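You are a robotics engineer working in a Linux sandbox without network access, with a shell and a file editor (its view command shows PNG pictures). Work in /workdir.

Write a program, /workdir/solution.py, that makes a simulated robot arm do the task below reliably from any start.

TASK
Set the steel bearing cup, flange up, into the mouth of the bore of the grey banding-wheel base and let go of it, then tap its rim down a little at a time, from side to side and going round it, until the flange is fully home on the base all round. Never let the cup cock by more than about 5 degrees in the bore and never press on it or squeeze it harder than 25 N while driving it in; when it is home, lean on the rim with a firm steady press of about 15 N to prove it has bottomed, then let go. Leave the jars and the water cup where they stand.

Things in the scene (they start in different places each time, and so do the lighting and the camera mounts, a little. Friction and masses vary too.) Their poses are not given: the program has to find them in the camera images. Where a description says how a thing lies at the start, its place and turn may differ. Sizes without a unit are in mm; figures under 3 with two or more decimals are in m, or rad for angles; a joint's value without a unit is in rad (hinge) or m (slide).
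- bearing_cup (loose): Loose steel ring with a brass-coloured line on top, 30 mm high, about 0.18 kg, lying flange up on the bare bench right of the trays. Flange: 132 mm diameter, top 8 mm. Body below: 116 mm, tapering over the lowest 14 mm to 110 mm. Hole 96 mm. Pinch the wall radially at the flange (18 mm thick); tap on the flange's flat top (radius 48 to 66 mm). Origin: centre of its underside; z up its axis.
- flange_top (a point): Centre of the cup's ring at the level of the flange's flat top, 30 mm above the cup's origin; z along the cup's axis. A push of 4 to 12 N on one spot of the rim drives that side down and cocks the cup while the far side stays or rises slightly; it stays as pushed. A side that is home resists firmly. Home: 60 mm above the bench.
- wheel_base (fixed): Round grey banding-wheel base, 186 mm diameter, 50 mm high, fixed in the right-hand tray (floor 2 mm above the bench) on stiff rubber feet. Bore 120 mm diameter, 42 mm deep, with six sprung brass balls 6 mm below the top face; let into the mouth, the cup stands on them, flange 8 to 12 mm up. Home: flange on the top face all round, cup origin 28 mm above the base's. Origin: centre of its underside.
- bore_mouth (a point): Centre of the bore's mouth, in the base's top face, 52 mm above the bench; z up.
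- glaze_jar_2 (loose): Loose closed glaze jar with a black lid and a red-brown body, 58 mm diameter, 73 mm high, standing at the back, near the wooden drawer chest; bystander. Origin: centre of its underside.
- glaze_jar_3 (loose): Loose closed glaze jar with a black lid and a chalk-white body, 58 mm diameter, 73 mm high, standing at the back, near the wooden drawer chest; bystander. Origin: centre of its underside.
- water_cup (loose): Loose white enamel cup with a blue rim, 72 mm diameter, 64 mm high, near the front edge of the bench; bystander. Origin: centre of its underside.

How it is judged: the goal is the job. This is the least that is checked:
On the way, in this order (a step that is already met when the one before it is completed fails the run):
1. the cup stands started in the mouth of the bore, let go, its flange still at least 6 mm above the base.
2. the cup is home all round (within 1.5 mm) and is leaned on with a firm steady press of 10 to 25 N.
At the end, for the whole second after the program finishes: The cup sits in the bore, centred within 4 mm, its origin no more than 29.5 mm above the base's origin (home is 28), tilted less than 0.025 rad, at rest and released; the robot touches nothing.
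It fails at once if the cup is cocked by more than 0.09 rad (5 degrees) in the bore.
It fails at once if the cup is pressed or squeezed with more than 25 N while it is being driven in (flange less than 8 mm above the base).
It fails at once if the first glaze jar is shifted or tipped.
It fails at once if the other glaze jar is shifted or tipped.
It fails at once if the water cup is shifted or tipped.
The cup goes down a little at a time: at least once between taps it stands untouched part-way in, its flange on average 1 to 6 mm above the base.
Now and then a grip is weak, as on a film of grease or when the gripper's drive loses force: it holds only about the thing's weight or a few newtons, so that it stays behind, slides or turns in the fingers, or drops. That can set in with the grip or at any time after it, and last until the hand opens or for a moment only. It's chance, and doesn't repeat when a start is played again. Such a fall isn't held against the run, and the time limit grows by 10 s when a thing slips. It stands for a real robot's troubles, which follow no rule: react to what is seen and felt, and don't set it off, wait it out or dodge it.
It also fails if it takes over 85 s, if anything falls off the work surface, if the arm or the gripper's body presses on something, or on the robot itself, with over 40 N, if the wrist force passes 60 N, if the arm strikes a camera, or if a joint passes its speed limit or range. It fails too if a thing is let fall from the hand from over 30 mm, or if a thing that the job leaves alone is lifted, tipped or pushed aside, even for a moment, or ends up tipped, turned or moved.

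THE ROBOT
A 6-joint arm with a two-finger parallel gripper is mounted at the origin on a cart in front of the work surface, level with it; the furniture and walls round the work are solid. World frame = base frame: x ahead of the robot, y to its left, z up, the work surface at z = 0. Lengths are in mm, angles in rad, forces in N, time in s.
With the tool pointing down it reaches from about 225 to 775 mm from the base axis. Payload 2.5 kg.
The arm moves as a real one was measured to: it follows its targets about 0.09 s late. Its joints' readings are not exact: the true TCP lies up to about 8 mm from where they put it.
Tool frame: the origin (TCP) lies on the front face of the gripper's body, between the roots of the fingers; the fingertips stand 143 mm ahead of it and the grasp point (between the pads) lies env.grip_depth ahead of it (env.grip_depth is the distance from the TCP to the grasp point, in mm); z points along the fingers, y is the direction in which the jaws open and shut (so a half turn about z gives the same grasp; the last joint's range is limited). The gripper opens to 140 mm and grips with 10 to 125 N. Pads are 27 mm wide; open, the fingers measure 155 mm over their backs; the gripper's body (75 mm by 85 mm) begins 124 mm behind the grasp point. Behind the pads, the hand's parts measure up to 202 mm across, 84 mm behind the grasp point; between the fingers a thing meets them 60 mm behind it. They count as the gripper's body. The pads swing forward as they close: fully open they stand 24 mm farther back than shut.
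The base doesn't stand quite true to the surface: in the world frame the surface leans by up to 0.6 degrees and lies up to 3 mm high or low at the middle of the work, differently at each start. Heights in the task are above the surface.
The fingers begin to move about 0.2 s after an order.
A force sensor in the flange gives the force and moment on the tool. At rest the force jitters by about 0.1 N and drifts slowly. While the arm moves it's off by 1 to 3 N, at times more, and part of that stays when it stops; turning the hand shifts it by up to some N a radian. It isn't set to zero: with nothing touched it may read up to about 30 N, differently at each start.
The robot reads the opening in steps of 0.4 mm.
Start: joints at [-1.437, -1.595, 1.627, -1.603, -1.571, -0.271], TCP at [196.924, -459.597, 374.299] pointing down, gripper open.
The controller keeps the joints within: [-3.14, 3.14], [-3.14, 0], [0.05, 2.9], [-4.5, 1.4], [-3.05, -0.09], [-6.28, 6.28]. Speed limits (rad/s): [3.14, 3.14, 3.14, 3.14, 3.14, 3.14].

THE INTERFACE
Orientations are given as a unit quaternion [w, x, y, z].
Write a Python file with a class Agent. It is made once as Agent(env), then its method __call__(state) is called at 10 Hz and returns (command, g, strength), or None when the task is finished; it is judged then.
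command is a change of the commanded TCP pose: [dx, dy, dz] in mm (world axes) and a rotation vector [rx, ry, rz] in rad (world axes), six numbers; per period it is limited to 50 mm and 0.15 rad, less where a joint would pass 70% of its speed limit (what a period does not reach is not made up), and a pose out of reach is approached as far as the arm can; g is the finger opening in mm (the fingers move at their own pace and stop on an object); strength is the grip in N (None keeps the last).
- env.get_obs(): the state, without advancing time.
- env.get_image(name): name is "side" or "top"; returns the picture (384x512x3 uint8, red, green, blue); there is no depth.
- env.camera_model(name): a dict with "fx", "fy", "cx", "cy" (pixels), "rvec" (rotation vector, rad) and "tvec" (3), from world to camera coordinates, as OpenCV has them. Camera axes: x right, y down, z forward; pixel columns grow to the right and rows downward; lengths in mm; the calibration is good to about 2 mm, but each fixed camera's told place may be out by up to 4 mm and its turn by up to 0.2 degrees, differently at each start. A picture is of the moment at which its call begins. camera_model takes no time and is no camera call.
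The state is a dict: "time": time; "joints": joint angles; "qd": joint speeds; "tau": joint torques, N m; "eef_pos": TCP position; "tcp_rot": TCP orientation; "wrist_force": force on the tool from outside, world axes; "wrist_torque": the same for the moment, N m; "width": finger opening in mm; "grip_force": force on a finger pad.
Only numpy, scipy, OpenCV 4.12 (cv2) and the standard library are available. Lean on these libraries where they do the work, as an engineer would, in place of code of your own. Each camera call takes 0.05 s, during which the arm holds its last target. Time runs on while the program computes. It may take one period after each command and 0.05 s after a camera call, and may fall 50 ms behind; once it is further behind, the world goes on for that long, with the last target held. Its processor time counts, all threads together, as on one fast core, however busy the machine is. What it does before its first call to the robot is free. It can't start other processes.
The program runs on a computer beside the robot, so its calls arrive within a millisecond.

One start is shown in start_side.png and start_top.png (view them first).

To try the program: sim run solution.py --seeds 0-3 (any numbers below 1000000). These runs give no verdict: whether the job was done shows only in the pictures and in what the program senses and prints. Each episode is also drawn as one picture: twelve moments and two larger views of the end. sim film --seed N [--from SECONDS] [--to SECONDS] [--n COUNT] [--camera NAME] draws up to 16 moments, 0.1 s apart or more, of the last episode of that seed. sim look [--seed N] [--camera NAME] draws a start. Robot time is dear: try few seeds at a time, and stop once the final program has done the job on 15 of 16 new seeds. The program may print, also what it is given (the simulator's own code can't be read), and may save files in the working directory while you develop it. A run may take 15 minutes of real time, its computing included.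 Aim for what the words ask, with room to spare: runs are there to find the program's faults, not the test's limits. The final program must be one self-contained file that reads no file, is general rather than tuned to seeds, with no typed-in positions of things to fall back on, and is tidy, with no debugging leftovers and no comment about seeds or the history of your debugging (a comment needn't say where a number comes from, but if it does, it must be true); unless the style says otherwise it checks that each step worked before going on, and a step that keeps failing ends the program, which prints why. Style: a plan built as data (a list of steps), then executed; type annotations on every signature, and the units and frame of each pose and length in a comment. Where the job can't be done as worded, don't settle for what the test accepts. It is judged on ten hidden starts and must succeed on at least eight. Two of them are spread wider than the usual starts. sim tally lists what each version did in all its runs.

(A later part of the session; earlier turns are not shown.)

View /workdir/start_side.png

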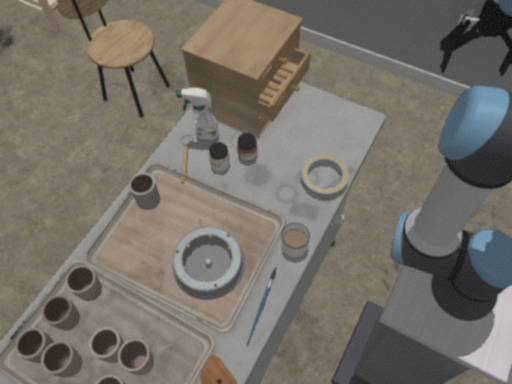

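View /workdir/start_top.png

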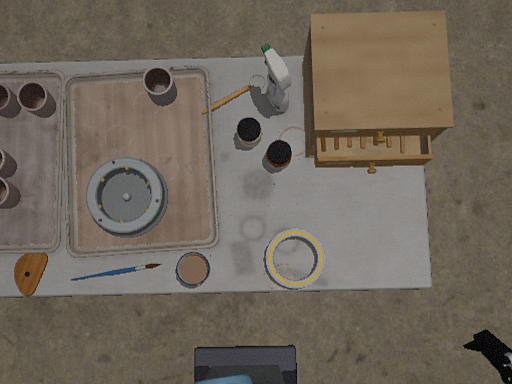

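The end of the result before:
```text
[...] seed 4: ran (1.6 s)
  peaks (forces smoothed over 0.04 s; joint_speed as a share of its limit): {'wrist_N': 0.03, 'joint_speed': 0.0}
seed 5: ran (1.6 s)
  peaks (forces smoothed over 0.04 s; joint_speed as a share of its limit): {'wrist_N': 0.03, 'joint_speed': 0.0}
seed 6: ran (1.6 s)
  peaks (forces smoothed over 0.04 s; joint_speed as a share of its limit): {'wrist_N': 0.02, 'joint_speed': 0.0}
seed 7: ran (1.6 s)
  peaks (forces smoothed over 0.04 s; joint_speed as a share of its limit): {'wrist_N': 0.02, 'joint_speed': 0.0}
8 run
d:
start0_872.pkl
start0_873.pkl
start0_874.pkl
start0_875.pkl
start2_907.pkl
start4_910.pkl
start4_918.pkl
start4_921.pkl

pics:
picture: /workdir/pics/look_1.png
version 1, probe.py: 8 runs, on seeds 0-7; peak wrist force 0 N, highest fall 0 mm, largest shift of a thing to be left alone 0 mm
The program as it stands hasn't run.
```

```bash
cd /workdir; cat > v.py <<'E'
import pickle,glob,cv2,numpy as np
D=[pickle.load(open(f,'rb')) for f in sorted(glob.glob('d/start*.pkl'))]
for c in('top','side'):
    ims=[d['ims'][c][0][:,:,::-1] for d in D]
    cv2.imwrite(f'pics/all_{c}.png',np.vstack([np.hstack(ims[:4]),np.hstack(ims[4:])]))
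d=D[0]
def rect(d,c,z,x0,x1,y0,y1,s):
    m=d['cams'][c]
    X,Y=np.meshgrid(np.arange(x1,x0,-s),np.arange(y1,y0,-s),indexing='ij')
    R=cv2.Rodrigues(m['rvec'])[0]
    P=np.stack([X,Y,X*0+z],-1)@R.T+m['tvec']
    im=np.mean(d['ims'][c],0).astype(np.uint8)
    return cv2.remap(im,(P[...,0]/P[...,2]*m['fx']+m['cx']).astype('f4'),(P[...,1]/P[...,2]*m['fy']+m['cy']).astype('f4'),cv2.INTER_CUBIC)[:,:,::-1]
cv2.imwrite('pics/r.png',np.vstack([rect(d,c,40,300,700,-300,450,.55) for c in('top','side')]))
for c in('top','side'):
    m=d['cams'][c];R=cv2.Rodrigues(m['rvec'])[0];print(-R.T@m['tvec'], np.std(np.array(d['ims'][c],float),0).mean())
E
python3 v.py
```

View /workdir/pics/all_top.png

View /workdir/pics/all_side.png

View /workdir/pics/r.png

```text
[ 348.554074    -50.42625836 1380.6111543 ] 1.6789120461296778
[ 228.94093183  589.2919166  1179.7375523 ] 1.4031041621927995
```

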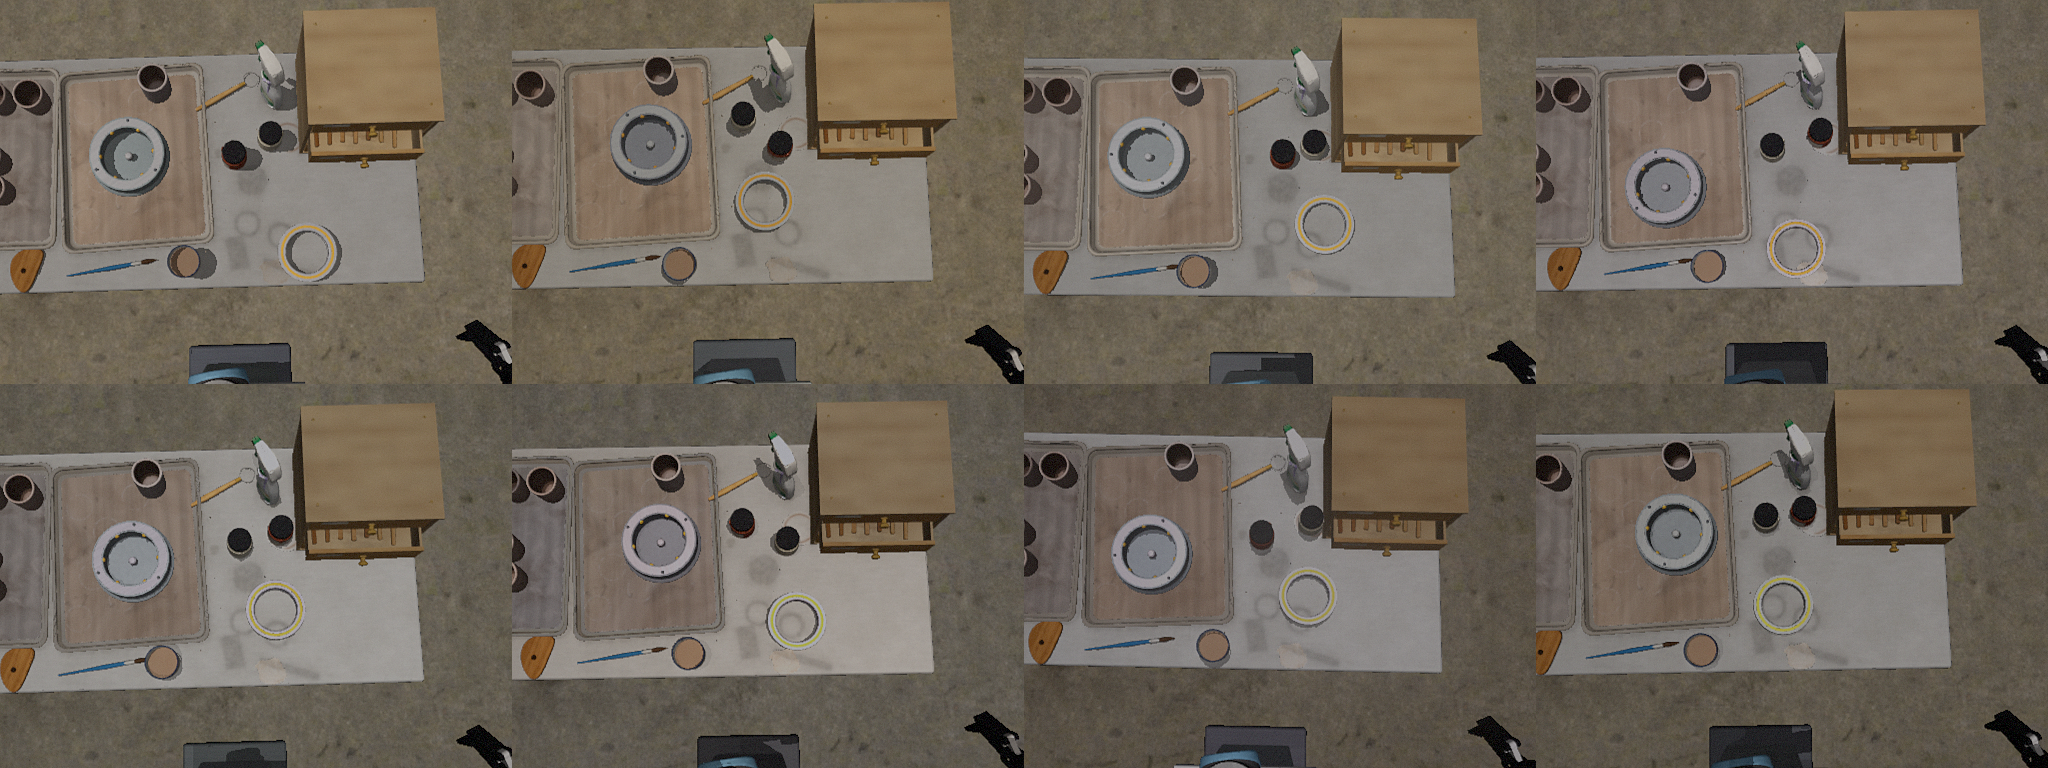

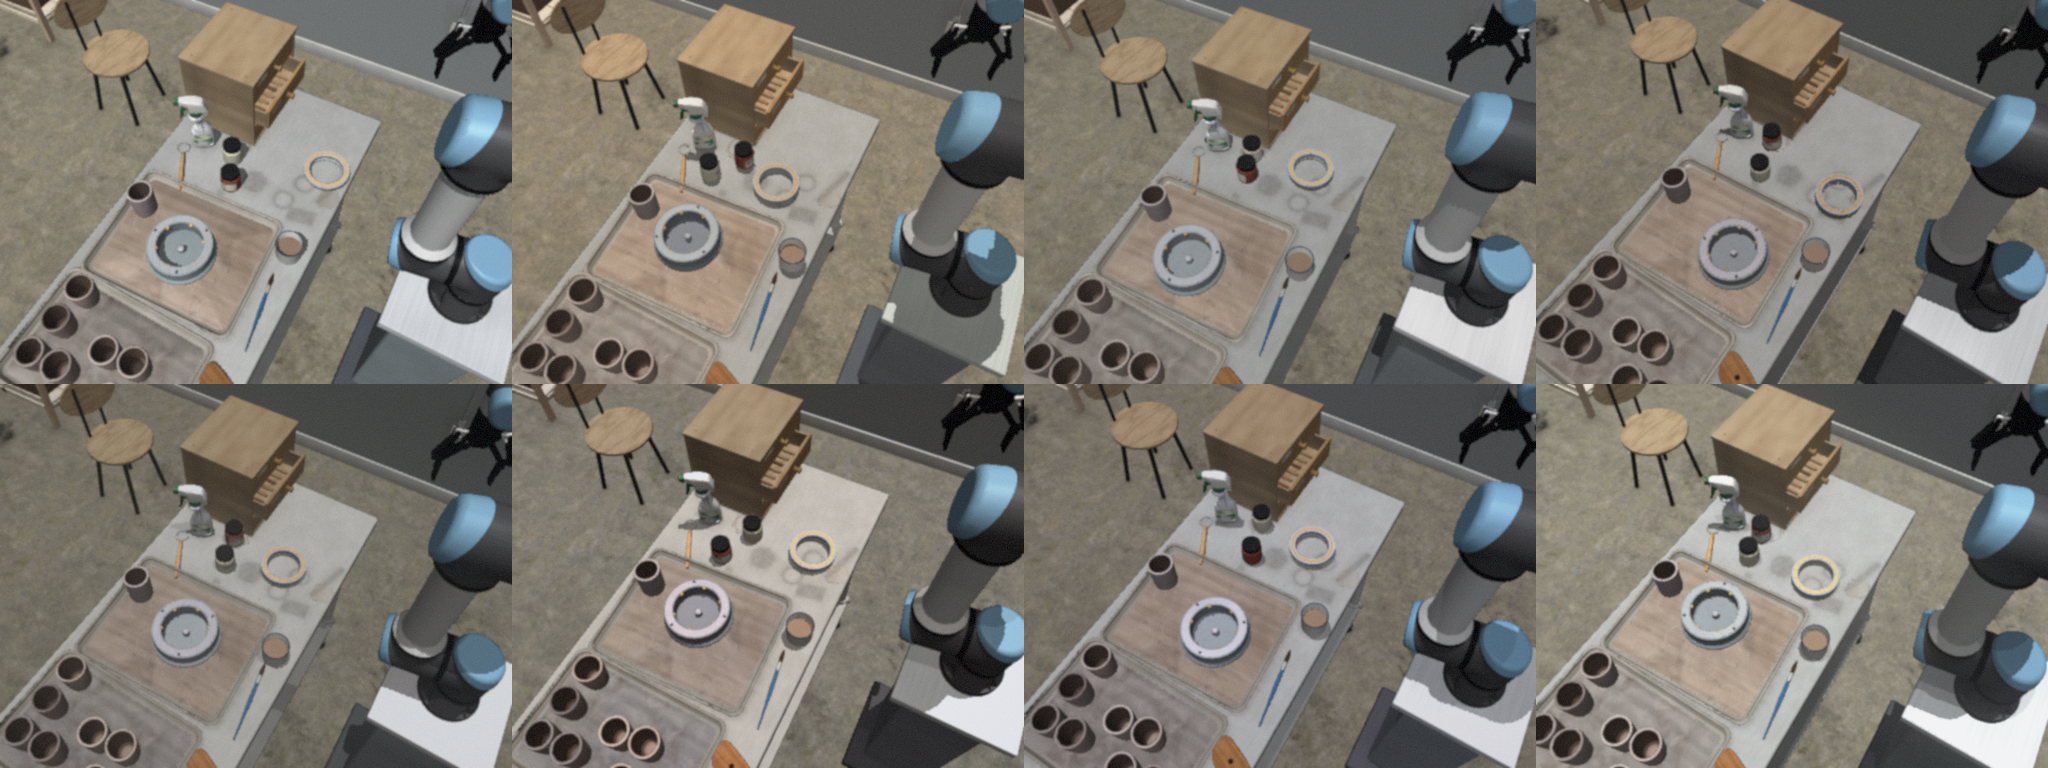

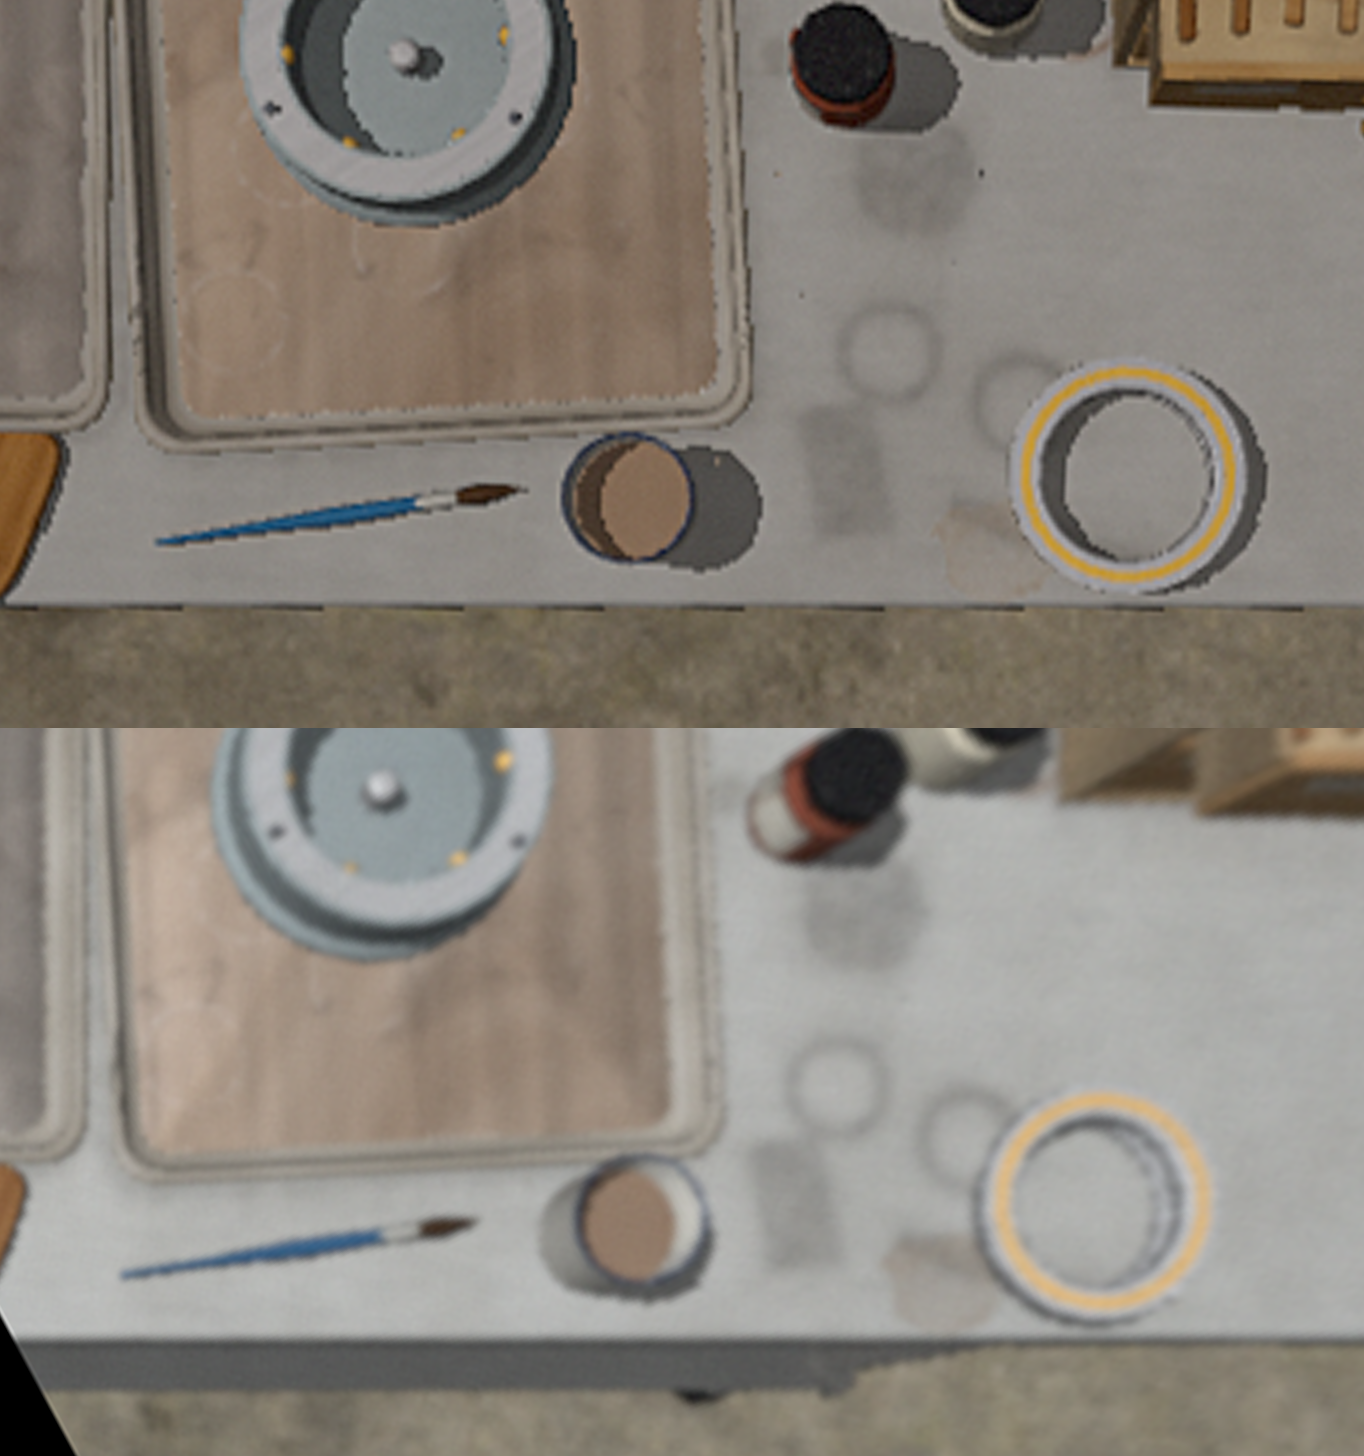

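```bash
cd /workdir; cat > v.py <<'E'
import pickle,glob,cv2,numpy as np
D=[pickle.load(open(f,'rb')) for f in sorted(glob.glob('d/start*.pkl'))]
def rect(d,c,z,x0,x1,y0,y1,s):
    m=d['cams'][c]
    X,Y=np.meshgrid(np.arange(x1,x0,-s),np.arange(y1,y0,-s),indexing='ij')
    R=cv2.Rodrigues(m['rvec'])[0]
    P=np.stack([X,Y,X*0+z],-1)@R.T+m['tvec']
    im=d['ims'][c][0]
    return cv2.remap(im,(P[...,0]/P[...,2]*m['fx']+m['cx']).astype('f4'),(P[...,1]/P[...,2]*m['fy']+m['cy']).astype('f4'),cv2.INTER_CUBIC)[:,:,::-1]
cv2.imwrite('pics/r.png',np.vstack([np.hstack([rect(D[i],c,52,500,800,80,380,.6) for i in I]) for I in ((0,1,2,3),(4,5,6,7)) for c in('top','side')]))
im=np.ascontiguousarray(rect(D[1],'top',0,250,950,-500,500,.7))
for x in range(300,950,100): cv2.putText(im,str(x),(0,int((950-x)/.7)),0,.5,(0,0,255));cv2.line(im,(0,int((950-x)/.7)),(2000,int((950-x)/.7)),(0,0,255))
for x in range(-400,500,100): cv2.putText(im,str(x),(int((500-x)/.7),20),0,.5,(0,0,255));cv2.line(im,(int((500-x)/.7),0),(int((500-x)/.7),2000),(0,0,255))
cv2.imwrite('pics/r2.png',im)
E
python3 v.py
```

View /workdir/pics/r.png

View /workdir/pics/r2.png

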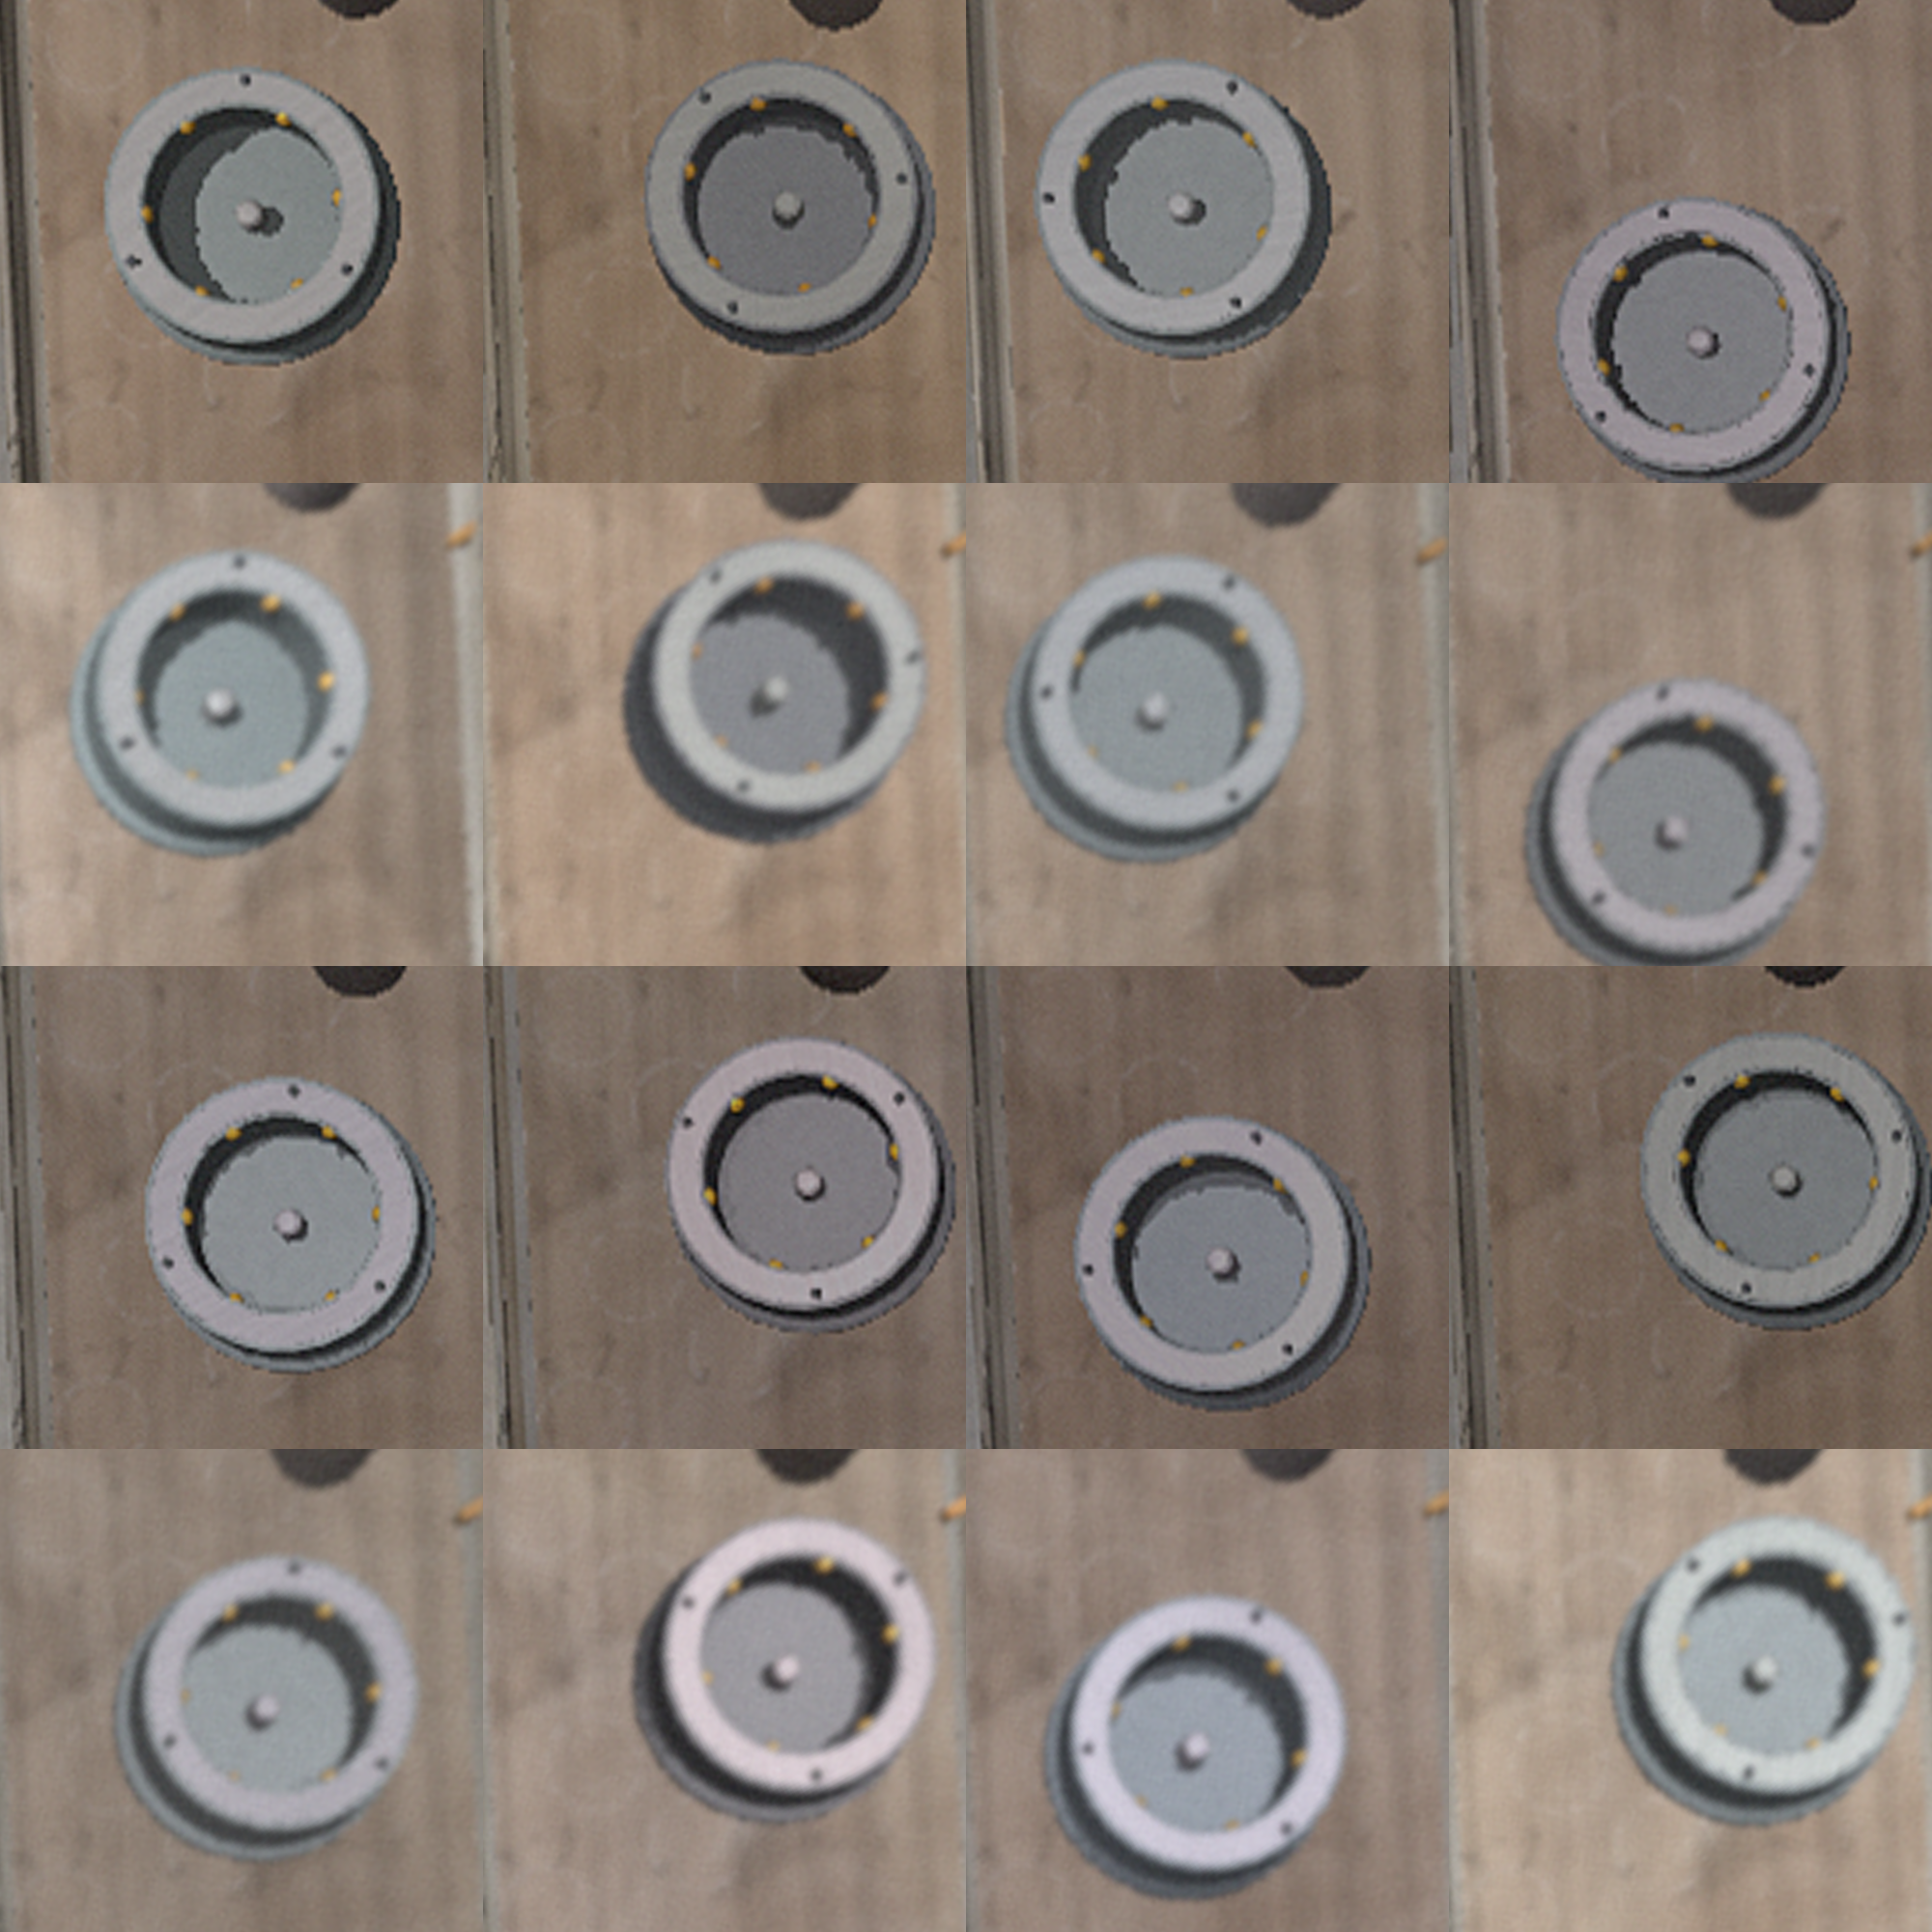

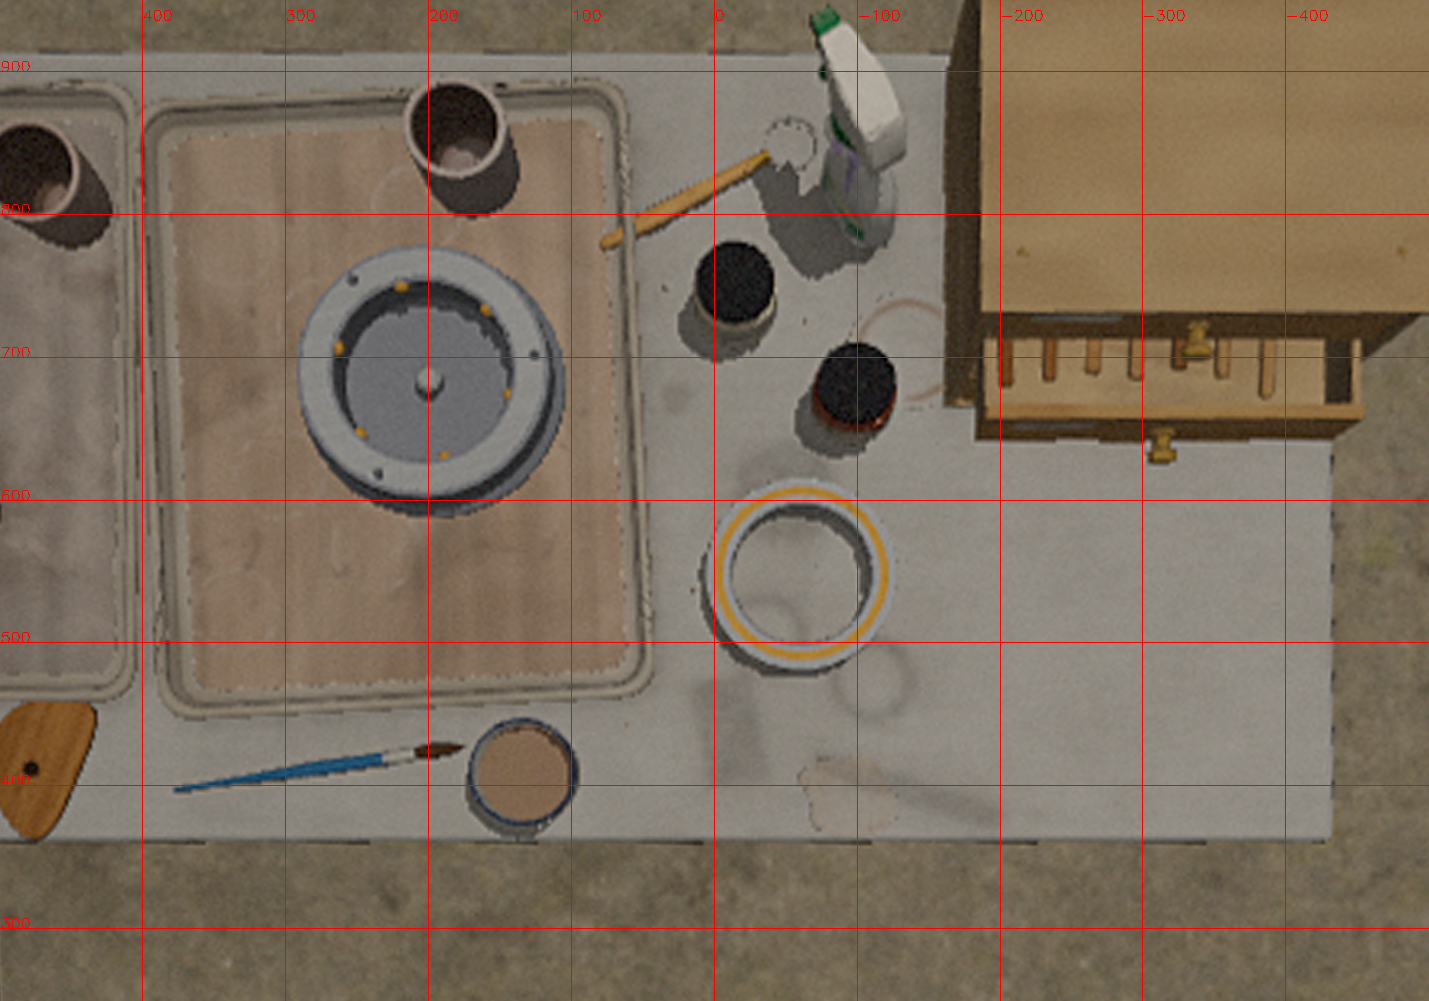

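```bash
cd /workdir; cat > p1.py <<'E'
"""Set a bearing cup into the bore of a banding-wheel base and tap it home.

Lengths are in mm, angles in rad, forces in N and times in s. Positions are in the world
frame (z up) as one of two instruments tells it: the "camera frame" is the world as the
cameras see it, the "arm frame" is the world as the joint readings give it. They differ by
some mm, and the difference is measured on the way.
"""
from __future__ import annotations

from dataclasses import dataclass
from typing import Any, Callable, Generator, Optional

import cv2
import numpy as np
from scipy.ndimage import gaussian_filter1d
from scipy.optimize import least_squares
from scipy.spatial.transform import Rotation, Slerp

cv2.setNumThreads(1)

Array = np.ndarray
Command = tuple[Array, float, float]  # TCP change (mm and rad, world axes), opening mm, grip N
Motion = Generator[Command, None, Any]

UP = np.array([0.0, 0.0, 1.0])
PERIOD = 0.1  # s

# Sizes of the things, mm; heights are above the bench.
CUP_HEIGHT = 30.0
CUP_RADIUS = 66.0
RIM_RADIUS = 57.0  # middle of the flange's top, where the brass line runs
WALL = 18.0  # radial thickness at the flange
FLANGE = 8.0  # height of the flange
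BORE_RADIUS = 60.0
FACE_RADIUS = 85.0  # outer edge of the base's top face
BASE_RADIUS = 93.0
BASE_TOP = 52.0
JAR_RADIUS, JAR_HEIGHT = 29.0, 73.0
WATER_RADIUS, WATER_HEIGHT = 36.0, 64.0
FINGER_LENGTH = 143.0  # TCP to fingertips

# The part of the world that is searched, mm, camera frame: the arm's reach ahead of it.
SEARCH_X = np.arange(250.0, 900.0, 2.5)
SEARCH_Y = np.arange(-500.0, 500.0, 2.5)
CELL = 2.5  # mm


class StepFailed(Exception):
    """A step did not have the effect it should have had."""


def heading(azimuth: float | Array) -> Array:
    """Level unit vector(s), world axes, at `azimuth` rad from x."""
    return np.stack([np.cos(azimuth), np.sin(azimuth), np.zeros_like(azimuth)], axis=-1)


def unit(vector: Array) -> Array:
    return vector / np.linalg.norm(vector, axis=-1, keepdims=True)


# ---------------------------------------------------------------------------- vision


@dataclass
class Ring:
    """Pose of the cup's flange top."""

    centre: Array  # mm, camera frame
    axis: Array  # unit vector, world axes

    @property
    def tilt(self) -> float:
        """Angle from upright, rad."""
        return float(np.arccos(np.clip(self.axis[2], -1.0, 1.0)))

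    def spokes(self, azimuth: float | Array) -> Array:
        """Unit vector(s), world axes, in the ring's plane, towards `azimuth` rad."""
        level = heading(azimuth)
        return unit(level - (level @ self.axis)[..., None] * UP / self.axis[2])


class Camera:
    """A fixed pinhole camera."""

    def __init__(self, env: Any, name: str) -> None:
        model = env.camera_model(name)
        self.env, self.name = env, name
        self.focal = np.array([model["fx"], model["fy"]])  # px
        self.middle = np.array([model["cx"], model["cy"]])  # px
        self.rotation = Rotation.from_rotvec(np.ravel(model["rvec"])).as_matrix()
        self.place = -self.rotation.T @ np.ravel(model["tvec"])  # mm, camera frame

    def picture(self) -> Array:
        return self.env.get_image(self.name).astype(np.float32)

    def project(self, points: Array) -> Array:
        """Pixels of `points` (mm, camera frame)."""
        local = (points - self.place) @ self.rotation.T
        return local[..., :2] / local[..., 2:] * self.focal + self.middle

    def sample(self, image: Array, points: Array) -> Array:
        """Values of `image` at a 2-D array of `points` (mm, camera frame)."""
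        pixels = self.project(points).astype(np.float32)
        return cv2.remap(image, pixels, None, cv2.INTER_LINEAR, borderMode=cv2.BORDER_REPLICATE)

    def plan_view(self, image: Array, height: float) -> Array:
        """`image` laid onto the search grid at `height` mm."""
        return self.sample(image, np.stack(np.meshgrid(SEARCH_X, SEARCH_Y, [height], indexing="ij"), -1)[:, :, 0])

    def onto_plane(self, points: Array, ring: Ring) -> Array:
        """Where the sight lines through `points` meet the plane of `ring` (mm, camera frame)."""
        rays = points - self.place
        return self.place + rays * (((ring.centre - self.place) @ ring.axis) / (rays @ ring.axis))[:, None]


def circle_kernel(radius: float) -> tuple[Array, Array, Array]:
    """A thin circle of `radius` mm on the search grid: weights and the outward x and y."""
    reach = int(radius / CELL) + 4
    x, y = np.mgrid[-reach:reach + 1, -reach:reach + 1] * CELL
    distance = np.hypot(x, y) + 1e-6
    weight = np.exp(-0.5 * ((distance - radius) / CELL) ** 2)
    return (weight / weight.sum()).astype(np.float32), x / distance, y / distance


def edge_score(view: Array, radius: float) -> Array:
    """For each cell, how well `view` brightens outwards on a circle of `radius` mm (-1 to 1)."""
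    along_x, along_y = cv2.Sobel(view, -1, 0, 1) / 8, cv2.Sobel(view, -1, 1, 0) / 8
    size = np.hypot(along_x, along_y) + 2.0
    weight, out_x, out_y = circle_kernel(radius)
    return cv2.filter2D(along_x / size, -1, weight * out_x) + cv2.filter2D(along_y / size, -1, weight * out_y)


def line_score(view: Array, radius: float) -> Array:
    """For each cell, the mean of `view` on a circle of `radius` mm."""
    return cv2.filter2D(view, -1, circle_kernel(radius)[0])


def best_cell(score: Array, height: float) -> tuple[Array, float]:
    """Place (mm, camera frame, at `height`) and value of the highest score."""
    row, column = np.unravel_index(np.argmax(score), score.shape)
    return np.array([SEARCH_X[row], SEARCH_Y[column], height]), float(score[row, column])


def thin_lines(feature: Array) -> Array:
    """How far `feature` stands above its surroundings in lines up to 6 px wide."""
    smooth = cv2.GaussianBlur(feature, (0, 0), 0.6)
    return cv2.morphologyEx(smooth, cv2.MORPH_TOPHAT, np.ones((7, 7), np.uint8))


def brassiness(picture: Array) -> Array:
    return thin_lines((picture[..., 0] + picture[..., 1]) / 2 - picture[..., 2])


def peaks_along(profiles: Array, offsets: Array) -> tuple[Array, Array]:
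    """Offset (mm) and height of each row's peak; the height is 0 if it lies at an end."""
    index = profiles.argmax(axis=1)
    inside = (index > 0) & (index < len(offsets) - 1)
    return offsets[index], profiles.max(axis=1) * inside


def locate_bore(camera: Camera, picture: Array) -> Array:
    """Centre of the bore's mouth (mm, camera frame), from both edges of the base's top face."""
    blue = np.ascontiguousarray(picture[..., 2])
    view = camera.plan_view(blue, BASE_TOP)
    centre, score = best_cell(edge_score(view, BORE_RADIUS) - edge_score(view, FACE_RADIUS), BASE_TOP)
    if score < 0.5:
        raise StepFailed(f"the {camera.name} camera does not show the base")
    spokes = heading(np.linspace(0, 2 * np.pi, 90, endpoint=False))
    offsets = np.arange(-6.0, 6.01, 0.25)
    edges = []
    for radius, sign in ((BORE_RADIUS, 1.0), (FACE_RADIUS, -1.0)):
        profiles = camera.sample(blue, centre + spokes[:, None] * (radius + offsets)[:, None])
        offset, height = peaks_along(sign * gaussian_filter1d(profiles, 4, axis=1, order=1), offsets)
        edges.append((centre + spokes * (radius + offset)[:, None])[height > 0.4, :2])
    fit = least_squares(
        lambda p: np.concatenate([np.linalg.norm(e - p[:2], axis=1) - r for e, r in zip(edges, p[2:])]),
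        [*centre[:2], BORE_RADIUS, FACE_RADIUS], loss="cauchy", f_scale=0.7)
    print('bore',camera.name,round(score,2),fit.x.round(1),np.median(abs(fit.fun)).round(2))#D
    return np.array([*fit.x[:2], BASE_TOP])


def locate_bystanders(cameras: list[Camera], pictures: list[Array]) -> list[tuple[Array, float]]:
    """Centre (x, y in mm, camera frame) and radius (mm) of the water cup and of black lids."""
    slack = np.ones((3, 3), np.uint8)
    rims, lids = [], []
    for camera, picture in zip(cameras, pictures):
        blue_line = np.minimum(thin_lines(picture[..., 2] - picture[..., 0]) / 10, 1.0)
        rims.append(cv2.dilate(line_score(camera.plan_view(blue_line, WATER_HEIGHT), WATER_RADIUS - 1), slack))
        grey = camera.plan_view(picture.max(axis=2), JAR_HEIGHT)
        dark = cv2.blur((grey < 0.45 * np.median(grey)).astype(np.float32), (13, 13))
        lids.append(cv2.dilate(dark * edge_score(grey, JAR_RADIUS - 1), slack))
    found = [(best_cell(np.minimum(*rims), WATER_HEIGHT)[0][:2], WATER_RADIUS)]
    print('water',best_cell(np.minimum(*rims), WATER_HEIGHT))#D
    score = np.minimum(*lids)
    for _ in range(6):
        centre, value = best_cell(score, JAR_HEIGHT)
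        print('  jar',centre,round(value,2))#D
        if value < 0.25:
            break
        found.append((centre[:2], JAR_RADIUS))
        score[np.hypot(SEARCH_X[:, None] - centre[0], SEARCH_Y - centre[1]) < 1.5 * JAR_RADIUS] = 0.0
    return found


def fit_ring(cameras: list[Camera], brass: list[Array], guess: Ring, height_doubt: float) -> tuple[Ring, float]:
    """Fit the cup's brass line near `guess`, whose height is good to `height_doubt` mm.

    Returns the pose and the share of the line that the better-placed camera sees on it.
    """
    azimuths = np.linspace(0, 2 * np.pi, 72, endpoint=False)

    def pose(p: Array) -> Ring:
        return Ring(p[:3], unit(np.array([p[3], p[4], 1.0])))

    def misses(p: Array, seen: list[Array]) -> list[Array]:
        ring = pose(p)
        return [np.linalg.norm(camera.onto_plane(points, ring) - ring.centre, axis=1) - RIM_RADIUS
                for camera, points in zip(cameras, seen)]

    def residuals(p: Array, seen: list[Array]) -> Array:
        prior = (p - start) / [30.0, 30.0, height_doubt, 0.3, 0.3]
        return np.concatenate([*misses(p, seen), np.repeat(prior / 4, 16)])

    start = params = np.array([*guess.centre, *(guess.axis[:2] / guess.axis[2])])
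    for window, scale in ((14.0, 3.0), (7.0, 1.0), (4.0, 0.6)):  # mm
        ring, offsets, seen = pose(params), np.arange(-window, window + 0.01, 0.25), []
        spokes = ring.spokes(azimuths)
        for camera, image in zip(cameras, brass):
            profiles = camera.sample(image, ring.centre + spokes[:, None] * (RIM_RADIUS + offsets)[:, None])
            offset, height = peaks_along(gaussian_filter1d(profiles, 6, axis=1), offsets)
            seen.append((ring.centre + spokes * (RIM_RADIUS + offset)[:, None])[height > 15.0])
        params = least_squares(residuals, params, args=(seen,), loss="cauchy", f_scale=scale,
                               x_scale=[1, 1, 1, 0.02, 0.02], max_nfev=15).x
    #D print('   fit',[(len(m),np.median(m).round(2),np.median(abs(m)).round(2)) for m in misses(params,seen) if len(m)])
    return pose(params), max(np.sum(np.abs(m) < 1.5) for m in misses(params, seen)) / len(azimuths)


def spot_ring(camera: Camera, brass: Array, height: float) -> tuple[Array, float]:
    """Rough centre (mm, camera frame) of a level brass line at `height` mm, and its score."""
    return best_cell(line_score(camera.plan_view(np.minimum(brass / 30, 1.0), height), RIM_RADIUS), height)
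E
cat > t1.py <<'E'
import pickle,glob,time
exec(open('p1.py').read().replace('#D print','print'))
class Env:
    def __init__(s,d): s.d=d
    def camera_model(s,n): return s.d['cams'][n]
    def get_image(s,n): return s.d['ims'][n][0]
for f in sorted(glob.glob('d/start*.pkl')):
    e=Env(pickle.load(open(f,'rb')));print(f);t=time.process_time()
    C=[Camera(e,n) for n in('top','side')];P=[c.picture() for c in C]
    b=[locate_bore(c,p) for c,p in zip(C,P)]
    for c,x in zip(C,b): c.place+=np.mean(b,0)-x
    locate_bystanders(C,P)
    B=[brassiness(p) for p in P]
    s=[spot_ring(c,x,30) for c,x in zip(C,B)];print(s)
    t1=time.process_time()
    print(fit_ring(C,B,Ring(s[0][0],UP),10))
    print(t1-t,time.process_time()-t1)
    for i in(0,1): print(fit_ring(C[i:i+1],B[i:i+1],Ring(s[0][0],UP),1))
E
python3 t1.py
```

```text
d/start0_872.pkl
bore top 1.36 [672.7 230.2  61.2  85.2] 0.49
bore side 1.6 [672.5 235.6  61.1  84.5] 0.61
water (array([422.5, 102.5,  64. ]), 0.6399707198143005)
  jar [702.5 -95.   73. ] 0.7
  jar [660.  -12.5  73. ] 0.69
  jar [845.  167.5  73. ] 0.58
  jar [817.5 452.5  73. ] 0.58
  jar [705. 250.  73.] 0.06
[(array([ 440. , -167.5,   30. ]), 0.8848174810409546), (array([ 442.5, -165. ,   30. ]), 0.9286868572235107)]
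   fit [(72, np.float64(-0.05), np.float64(0.23)), (71, np.float64(-0.02), np.float64(1.63))]
(Ring(centre=array([ 440.12834308, -168.88502777,   24.90012067]), axis=array([-0.07565236, -0.02740114,  0.99675769])), np.float64(1.0))
0.6546465610000001 0.03682733299999996
   fit [(72, np.float64(-0.01), np.float64(0.24))]
(Ring(centre=array([ 439.79375053, -168.54141349,   29.81603489]), axis=array([ 0.00211209, -0.05374464,  0.99855248])), np.float64(1.0))
   fit [(72, np.float64(-0.19), np.float64(0.32))]
(Ring(centre=array([ 441.93561197, -165.80451811,   29.56447221]), axis=array([-0.00164992, -0.03225581,  0.99947828])), np.float64(1.0))
d/start0_873.pkl
bore top 1.26 [677.7 195.   61.3  83.9] 0.43
bore side 1.57 [680.6 190.5  61.6  83.6] 0.55
water (array([407.5, 122.5,  64. ]), 0.5855517387390137)
  jar [665.  -97.5  73. ] 0.76
  jar [732.5 -20.   73. ] 0.7
  jar [807.5 447.5  73. ] 0.67
  jar [837.5 165.   73. ] 0.5
  jar [710.  177.5  73. ] 0.06
[(array([547.5, -62.5,  30. ]), 0.8715737462043762), (array([545., -65.,  30.]), 0.9016285538673401)]
   fit [(72, np.float64(-0.5), np.float64(0.51)), (72, np.float64(0.0), np.float64(0.21))]
(Ring(centre=array([545.66394668, -62.8195816 ,  33.43241024]), axis=array([ 0.01431101, -0.01594462,  0.99977046])), np.float64(0.9861111111111112))
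0.656677148 0.02042688299999984
   fit [(72, np.float64(-0.12), np.float64(0.22))]
(Ring(centre=array([546.80298231, -62.50342776,  29.72893823]), axis=array([ 0.05325824, -0.00816414,  0.9985474 ])), np.float64(1.0))
   fit [(72, np.float64(-0.2), np.float64(0.24))]
(Ring(centre=array([546.19152556, -65.17766359,  29.66719811]), axis=array([ 0.01135292, -0.01050279,  0.99988039])), np.float64(1.0))
d/start0_874.pkl
bore top 1.31 [677.5 251.4  61.8  85. ] 0.58
bore side 1.56 [669.4 255.4  61.3  84.1] 0.52
water (array([412.5, 137.5,  64. ]), 0.5178161263465881)
  jar [672.5 -52.5  73. ] 0.71
  jar [ 697.5 -120.    73. ] 0.69
  jar [842.5 165.   73. ] 0.6
  jar [812.5 450.   73. ] 0.58
  jar [590. 490.  73.] 0.01
[(array([ 522.5, -145. ,   30. ]), 0.8764378428459167), (array([ 522.5, -142.5,   30. ]), 0.9164217114448547)]
   fit [(72, np.float64(-0.01), np.float64(0.23)), (72, np.float64(-0.05), np.float64(1.22))]
(Ring(centre=array([ 521.92320203, -144.7156415 ,   27.58435457]), axis=array([-0.04074089, -0.0233837 ,  0.99889608])), np.float64(1.0))
0.5770233130000002 0.026628495999999835
   fit [(72, np.float64(-0.01), np.float64(0.02))]
(Ring(centre=array([ 521.47353005, -144.54855408,   29.83543286]), axis=array([ 0.01772193, -0.00766977,  0.99981354])), np.float64(1.0))
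   fit [(72, np.float64(-0.23), np.float64(0.24))]
(Ring(centre=array([ 523.27743086, -143.24128922,   29.58227818]), axis=array([ 0.00701266, -0.0213956 ,  0.99974649])), np.float64(1.0))
d/start0_875.pkl
bore top 1.16 [591.9 228.2  61.7  84. ] 0.52
bore side 1.48 [592.6 232.6  61.9  84. ] 0.59
water (array([407.5, 127.5,  64. ]), 0.5039337873458862)
  jar [ 707.5 -125.    73. ] 0.7
  jar [675.  -17.5  73. ] 0.7
  jar [812.5 445.   73. ] 0.51
  jar [840. 160.  73.] 0.29
  jar [582.5 495.   73. ] 0.06
[(array([450., -65.,  30.]), 0.8807937502861023), (array([450. , -67.5,  30. ]), 0.8750326037406921)]
   fit [(72, np.float64(-0.49), np.float64(0.49)), (72, np.float64(-0.05), np.float64(0.24))]
(Ring(centre=array([449.43264447, -64.50233673,  32.76368328]), axis=array([-0.00276406, -0.01614991,  0.99986576])), np.float64(1.0))
0.5904804659999998 0.021242466999999987
   fit [(72, np.float64(-0.16), np.float64(0.19))]
(Ring(centre=array([450.44575961, -64.3085351 ,  29.76148873]), axis=array([ 0.06477026, -0.02075248,  0.99768439])), np.float64(1.0))
   fit [(72, np.float64(-0.19), np.float64(0.24))]
(Ring(centre=array([449.61934732, -66.49315366,  29.6537883 ]), axis=array([-0.00576282, -0.01237691,  0.9999068 ])), np.float64(1.0))
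d/start2_907.pkl
bore top 1.27 [645.6 205.4  60.9  84.7] 0.45
bore side 1.54 [648.  206.8  61.3  84.4] 0.62
water (array([415., 135.,  64.]), 0.47682324051856995)
  jar [675.  -37.5  73. ] 0.69
  jar [ 700.  -127.5   73. ] 0.63
  jar [807.5 445.   73. ] 0.6
  jar [835.  162.5  73. ] 0.49
  jar [585. 485.  73.] 0.02
[(array([ 527.5, -110. ,   30. ]), 0.8823757171630859), (array([ 530. , -112.5,   30. ]), 0.8874427676200867)]
   fit [(72, np.float64(-0.39), np.float64(0.48)), (72, np.float64(-0.02), np.float64(0.29))]
(Ring(centre=array([ 527.29167201, -110.18447001,   35.52584722]), axis=array([ 0.01695229, -0.01848606,  0.99968539])), np.float64(0.9722222222222222))
0.5750299339999998 0.021631552999999748
   fit [(72, np.float64(-0.06), np.float64(0.21))]
(Ring(centre=array([ 527.27660312, -110.69736148,   29.76933745]), axis=array([ 0.04612722, -0.00911129,  0.99889402])), np.float64(1.0))
   fit [(72, np.float64(-0.02), np.float64(0.23))]
(Ring(centre=array([ 529.4547808 , -113.58030529,   29.68807723]), axis=array([ 0.01464461, -0.01136792,  0.99982814])), np.float64(1.0))
d/start4_910.pkl
bore top 1.3 [670.9 181.8  61.5  83.9] 0.43
bore side 1.67 [672.2 184.1  61.5  83.9] 0.41
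water (array([410. , 112.5,  64. ]), 0.6069274544715881)
  jar [707.5 -10.   73. ] 0.7
  jar [ 662.5 -110.    73. ] 0.65
  jar [810. 445.  73.] 0.55
  jar [840.  162.5  73. ] 0.48
  jar [ 675.  -172.5   73. ] 0.18
[(array([ 485., -125.,   30.]), 0.8754081130027771), (array([ 485. , -127.5,   30. ]), 0.9217708110809326)]
   fit [(72, np.float64(-0.51), np.float64(0.51)), (72, np.float64(-0.14), np.float64(0.26))]
(Ring(centre=array([ 484.21433979, -125.73232612,   32.36804541]), axis=array([ 0.00728155, -0.02551869,  0.99964783])), np.float64(1.0))
0.6319277869999995 0.02065710100000029
   fit [(72, np.float64(-0.13), np.float64(0.21))]
(Ring(centre=array([ 485.03402462, -125.58690923,   29.68445457]), axis=array([ 0.0633113 , -0.03367758,  0.99742544])), np.float64(1.0))
   fit [(72, np.float64(-0.03), np.float64(0.25))]
(Ring(centre=array([ 484.58870176, -127.52564253,   29.6597312 ]), axis=array([ 0.00163175, -0.02242226,  0.99974726])), np.float64(1.0))
d/start4_918.pkl
bore top 1.31 [621.5 227.3  61.6  84.9] 0.48
bore side 1.65 [623.3 230.   61.7  84.6] 0.38
water (array([412.5,  75. ,  64. ]), 0.47664231061935425)
  jar [815.  447.5  73. ] 0.69
  jar [665.  -27.5  73. ] 0.58
  jar [ 702.5 -137.5   73. ] 0.54
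  jar [840.  162.5  73. ] 0.42
  jar [780. 160.  73.] 0.03
[(array([ 532.5, -132.5,   30. ]), 0.8597770929336548), (array([ 532.5, -132.5,   30. ]), 0.9087345600128174)]
   fit [(72, np.float64(-0.03), np.float64(0.48)), (72, np.float64(0.09), np.float64(0.46))]
(Ring(centre=array([ 532.91343935, -132.37333992,   30.80338664]), axis=array([ 0.00165113, -0.01118806,  0.99993605])), np.float64(1.0))
0.5710411219999996 0.022597149000000094
   fit [(72, np.float64(-0.01), np.float64(0.02))]
(Ring(centre=array([ 533.72830131, -132.25445621,   29.90133892]), axis=array([ 0.01305393, -0.00614909,  0.99989589])), np.float64(1.0))
   fit [(72, np.float64(-0.04), np.float64(0.21))]
(Ring(centre=array([ 532.47126235, -133.09855635,   29.78423583]), axis=array([ 0.00872428, -0.00998914,  0.99991205])), np.float64(1.0))
d/start4_921.pkl
bore top 1.17 [673.4 175.6  61.5  85.3] 0.53
bore side 1.54 [672.  176.3  61.6  84.8] 0.58
water (array([410., 115.,  64.]), 0.4770471453666687)
  jar [700.  -27.5  73. ] 0.7
  jar [ 712.5 -110.    73. ] 0.67
  jar [812.5 450.   73. ] 0.49
  jar [845. 165.  73.] 0.47
  jar [ 865. -155.   73.] 0.07
[(array([510. , -62.5,  30. ]), 0.8922887444496155), (array([510. , -62.5,  30. ]), 0.950954258441925)]
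   fit [(72, np.float64(-0.24), np.float64(0.24)), (72, np.float64(-0.03), np.float64(0.24))]
(Ring(centre=array([509.90679289, -62.81844076,  30.38417199]), axis=array([ 0.00706161, -0.01422757,  0.99987385])), np.float64(1.0))
0.5782384580000004 0.021550254999999297
   fit [(72, np.float64(-0.07), np.float64(0.18))]
(Ring(centre=array([510.00529971, -62.69389063,  29.78689797]), axis=array([0.02664319, 0.01458767, 0.99953856])), np.float64(1.0))
   fit [(72, np.float64(-0.12), np.float64(0.23))]
(Ring(centre=array([510.08320279, -63.25356477,  29.6868186 ]), axis=array([ 0.0050925 , -0.01336089,  0.99989777])), np.float64(1.0))
```

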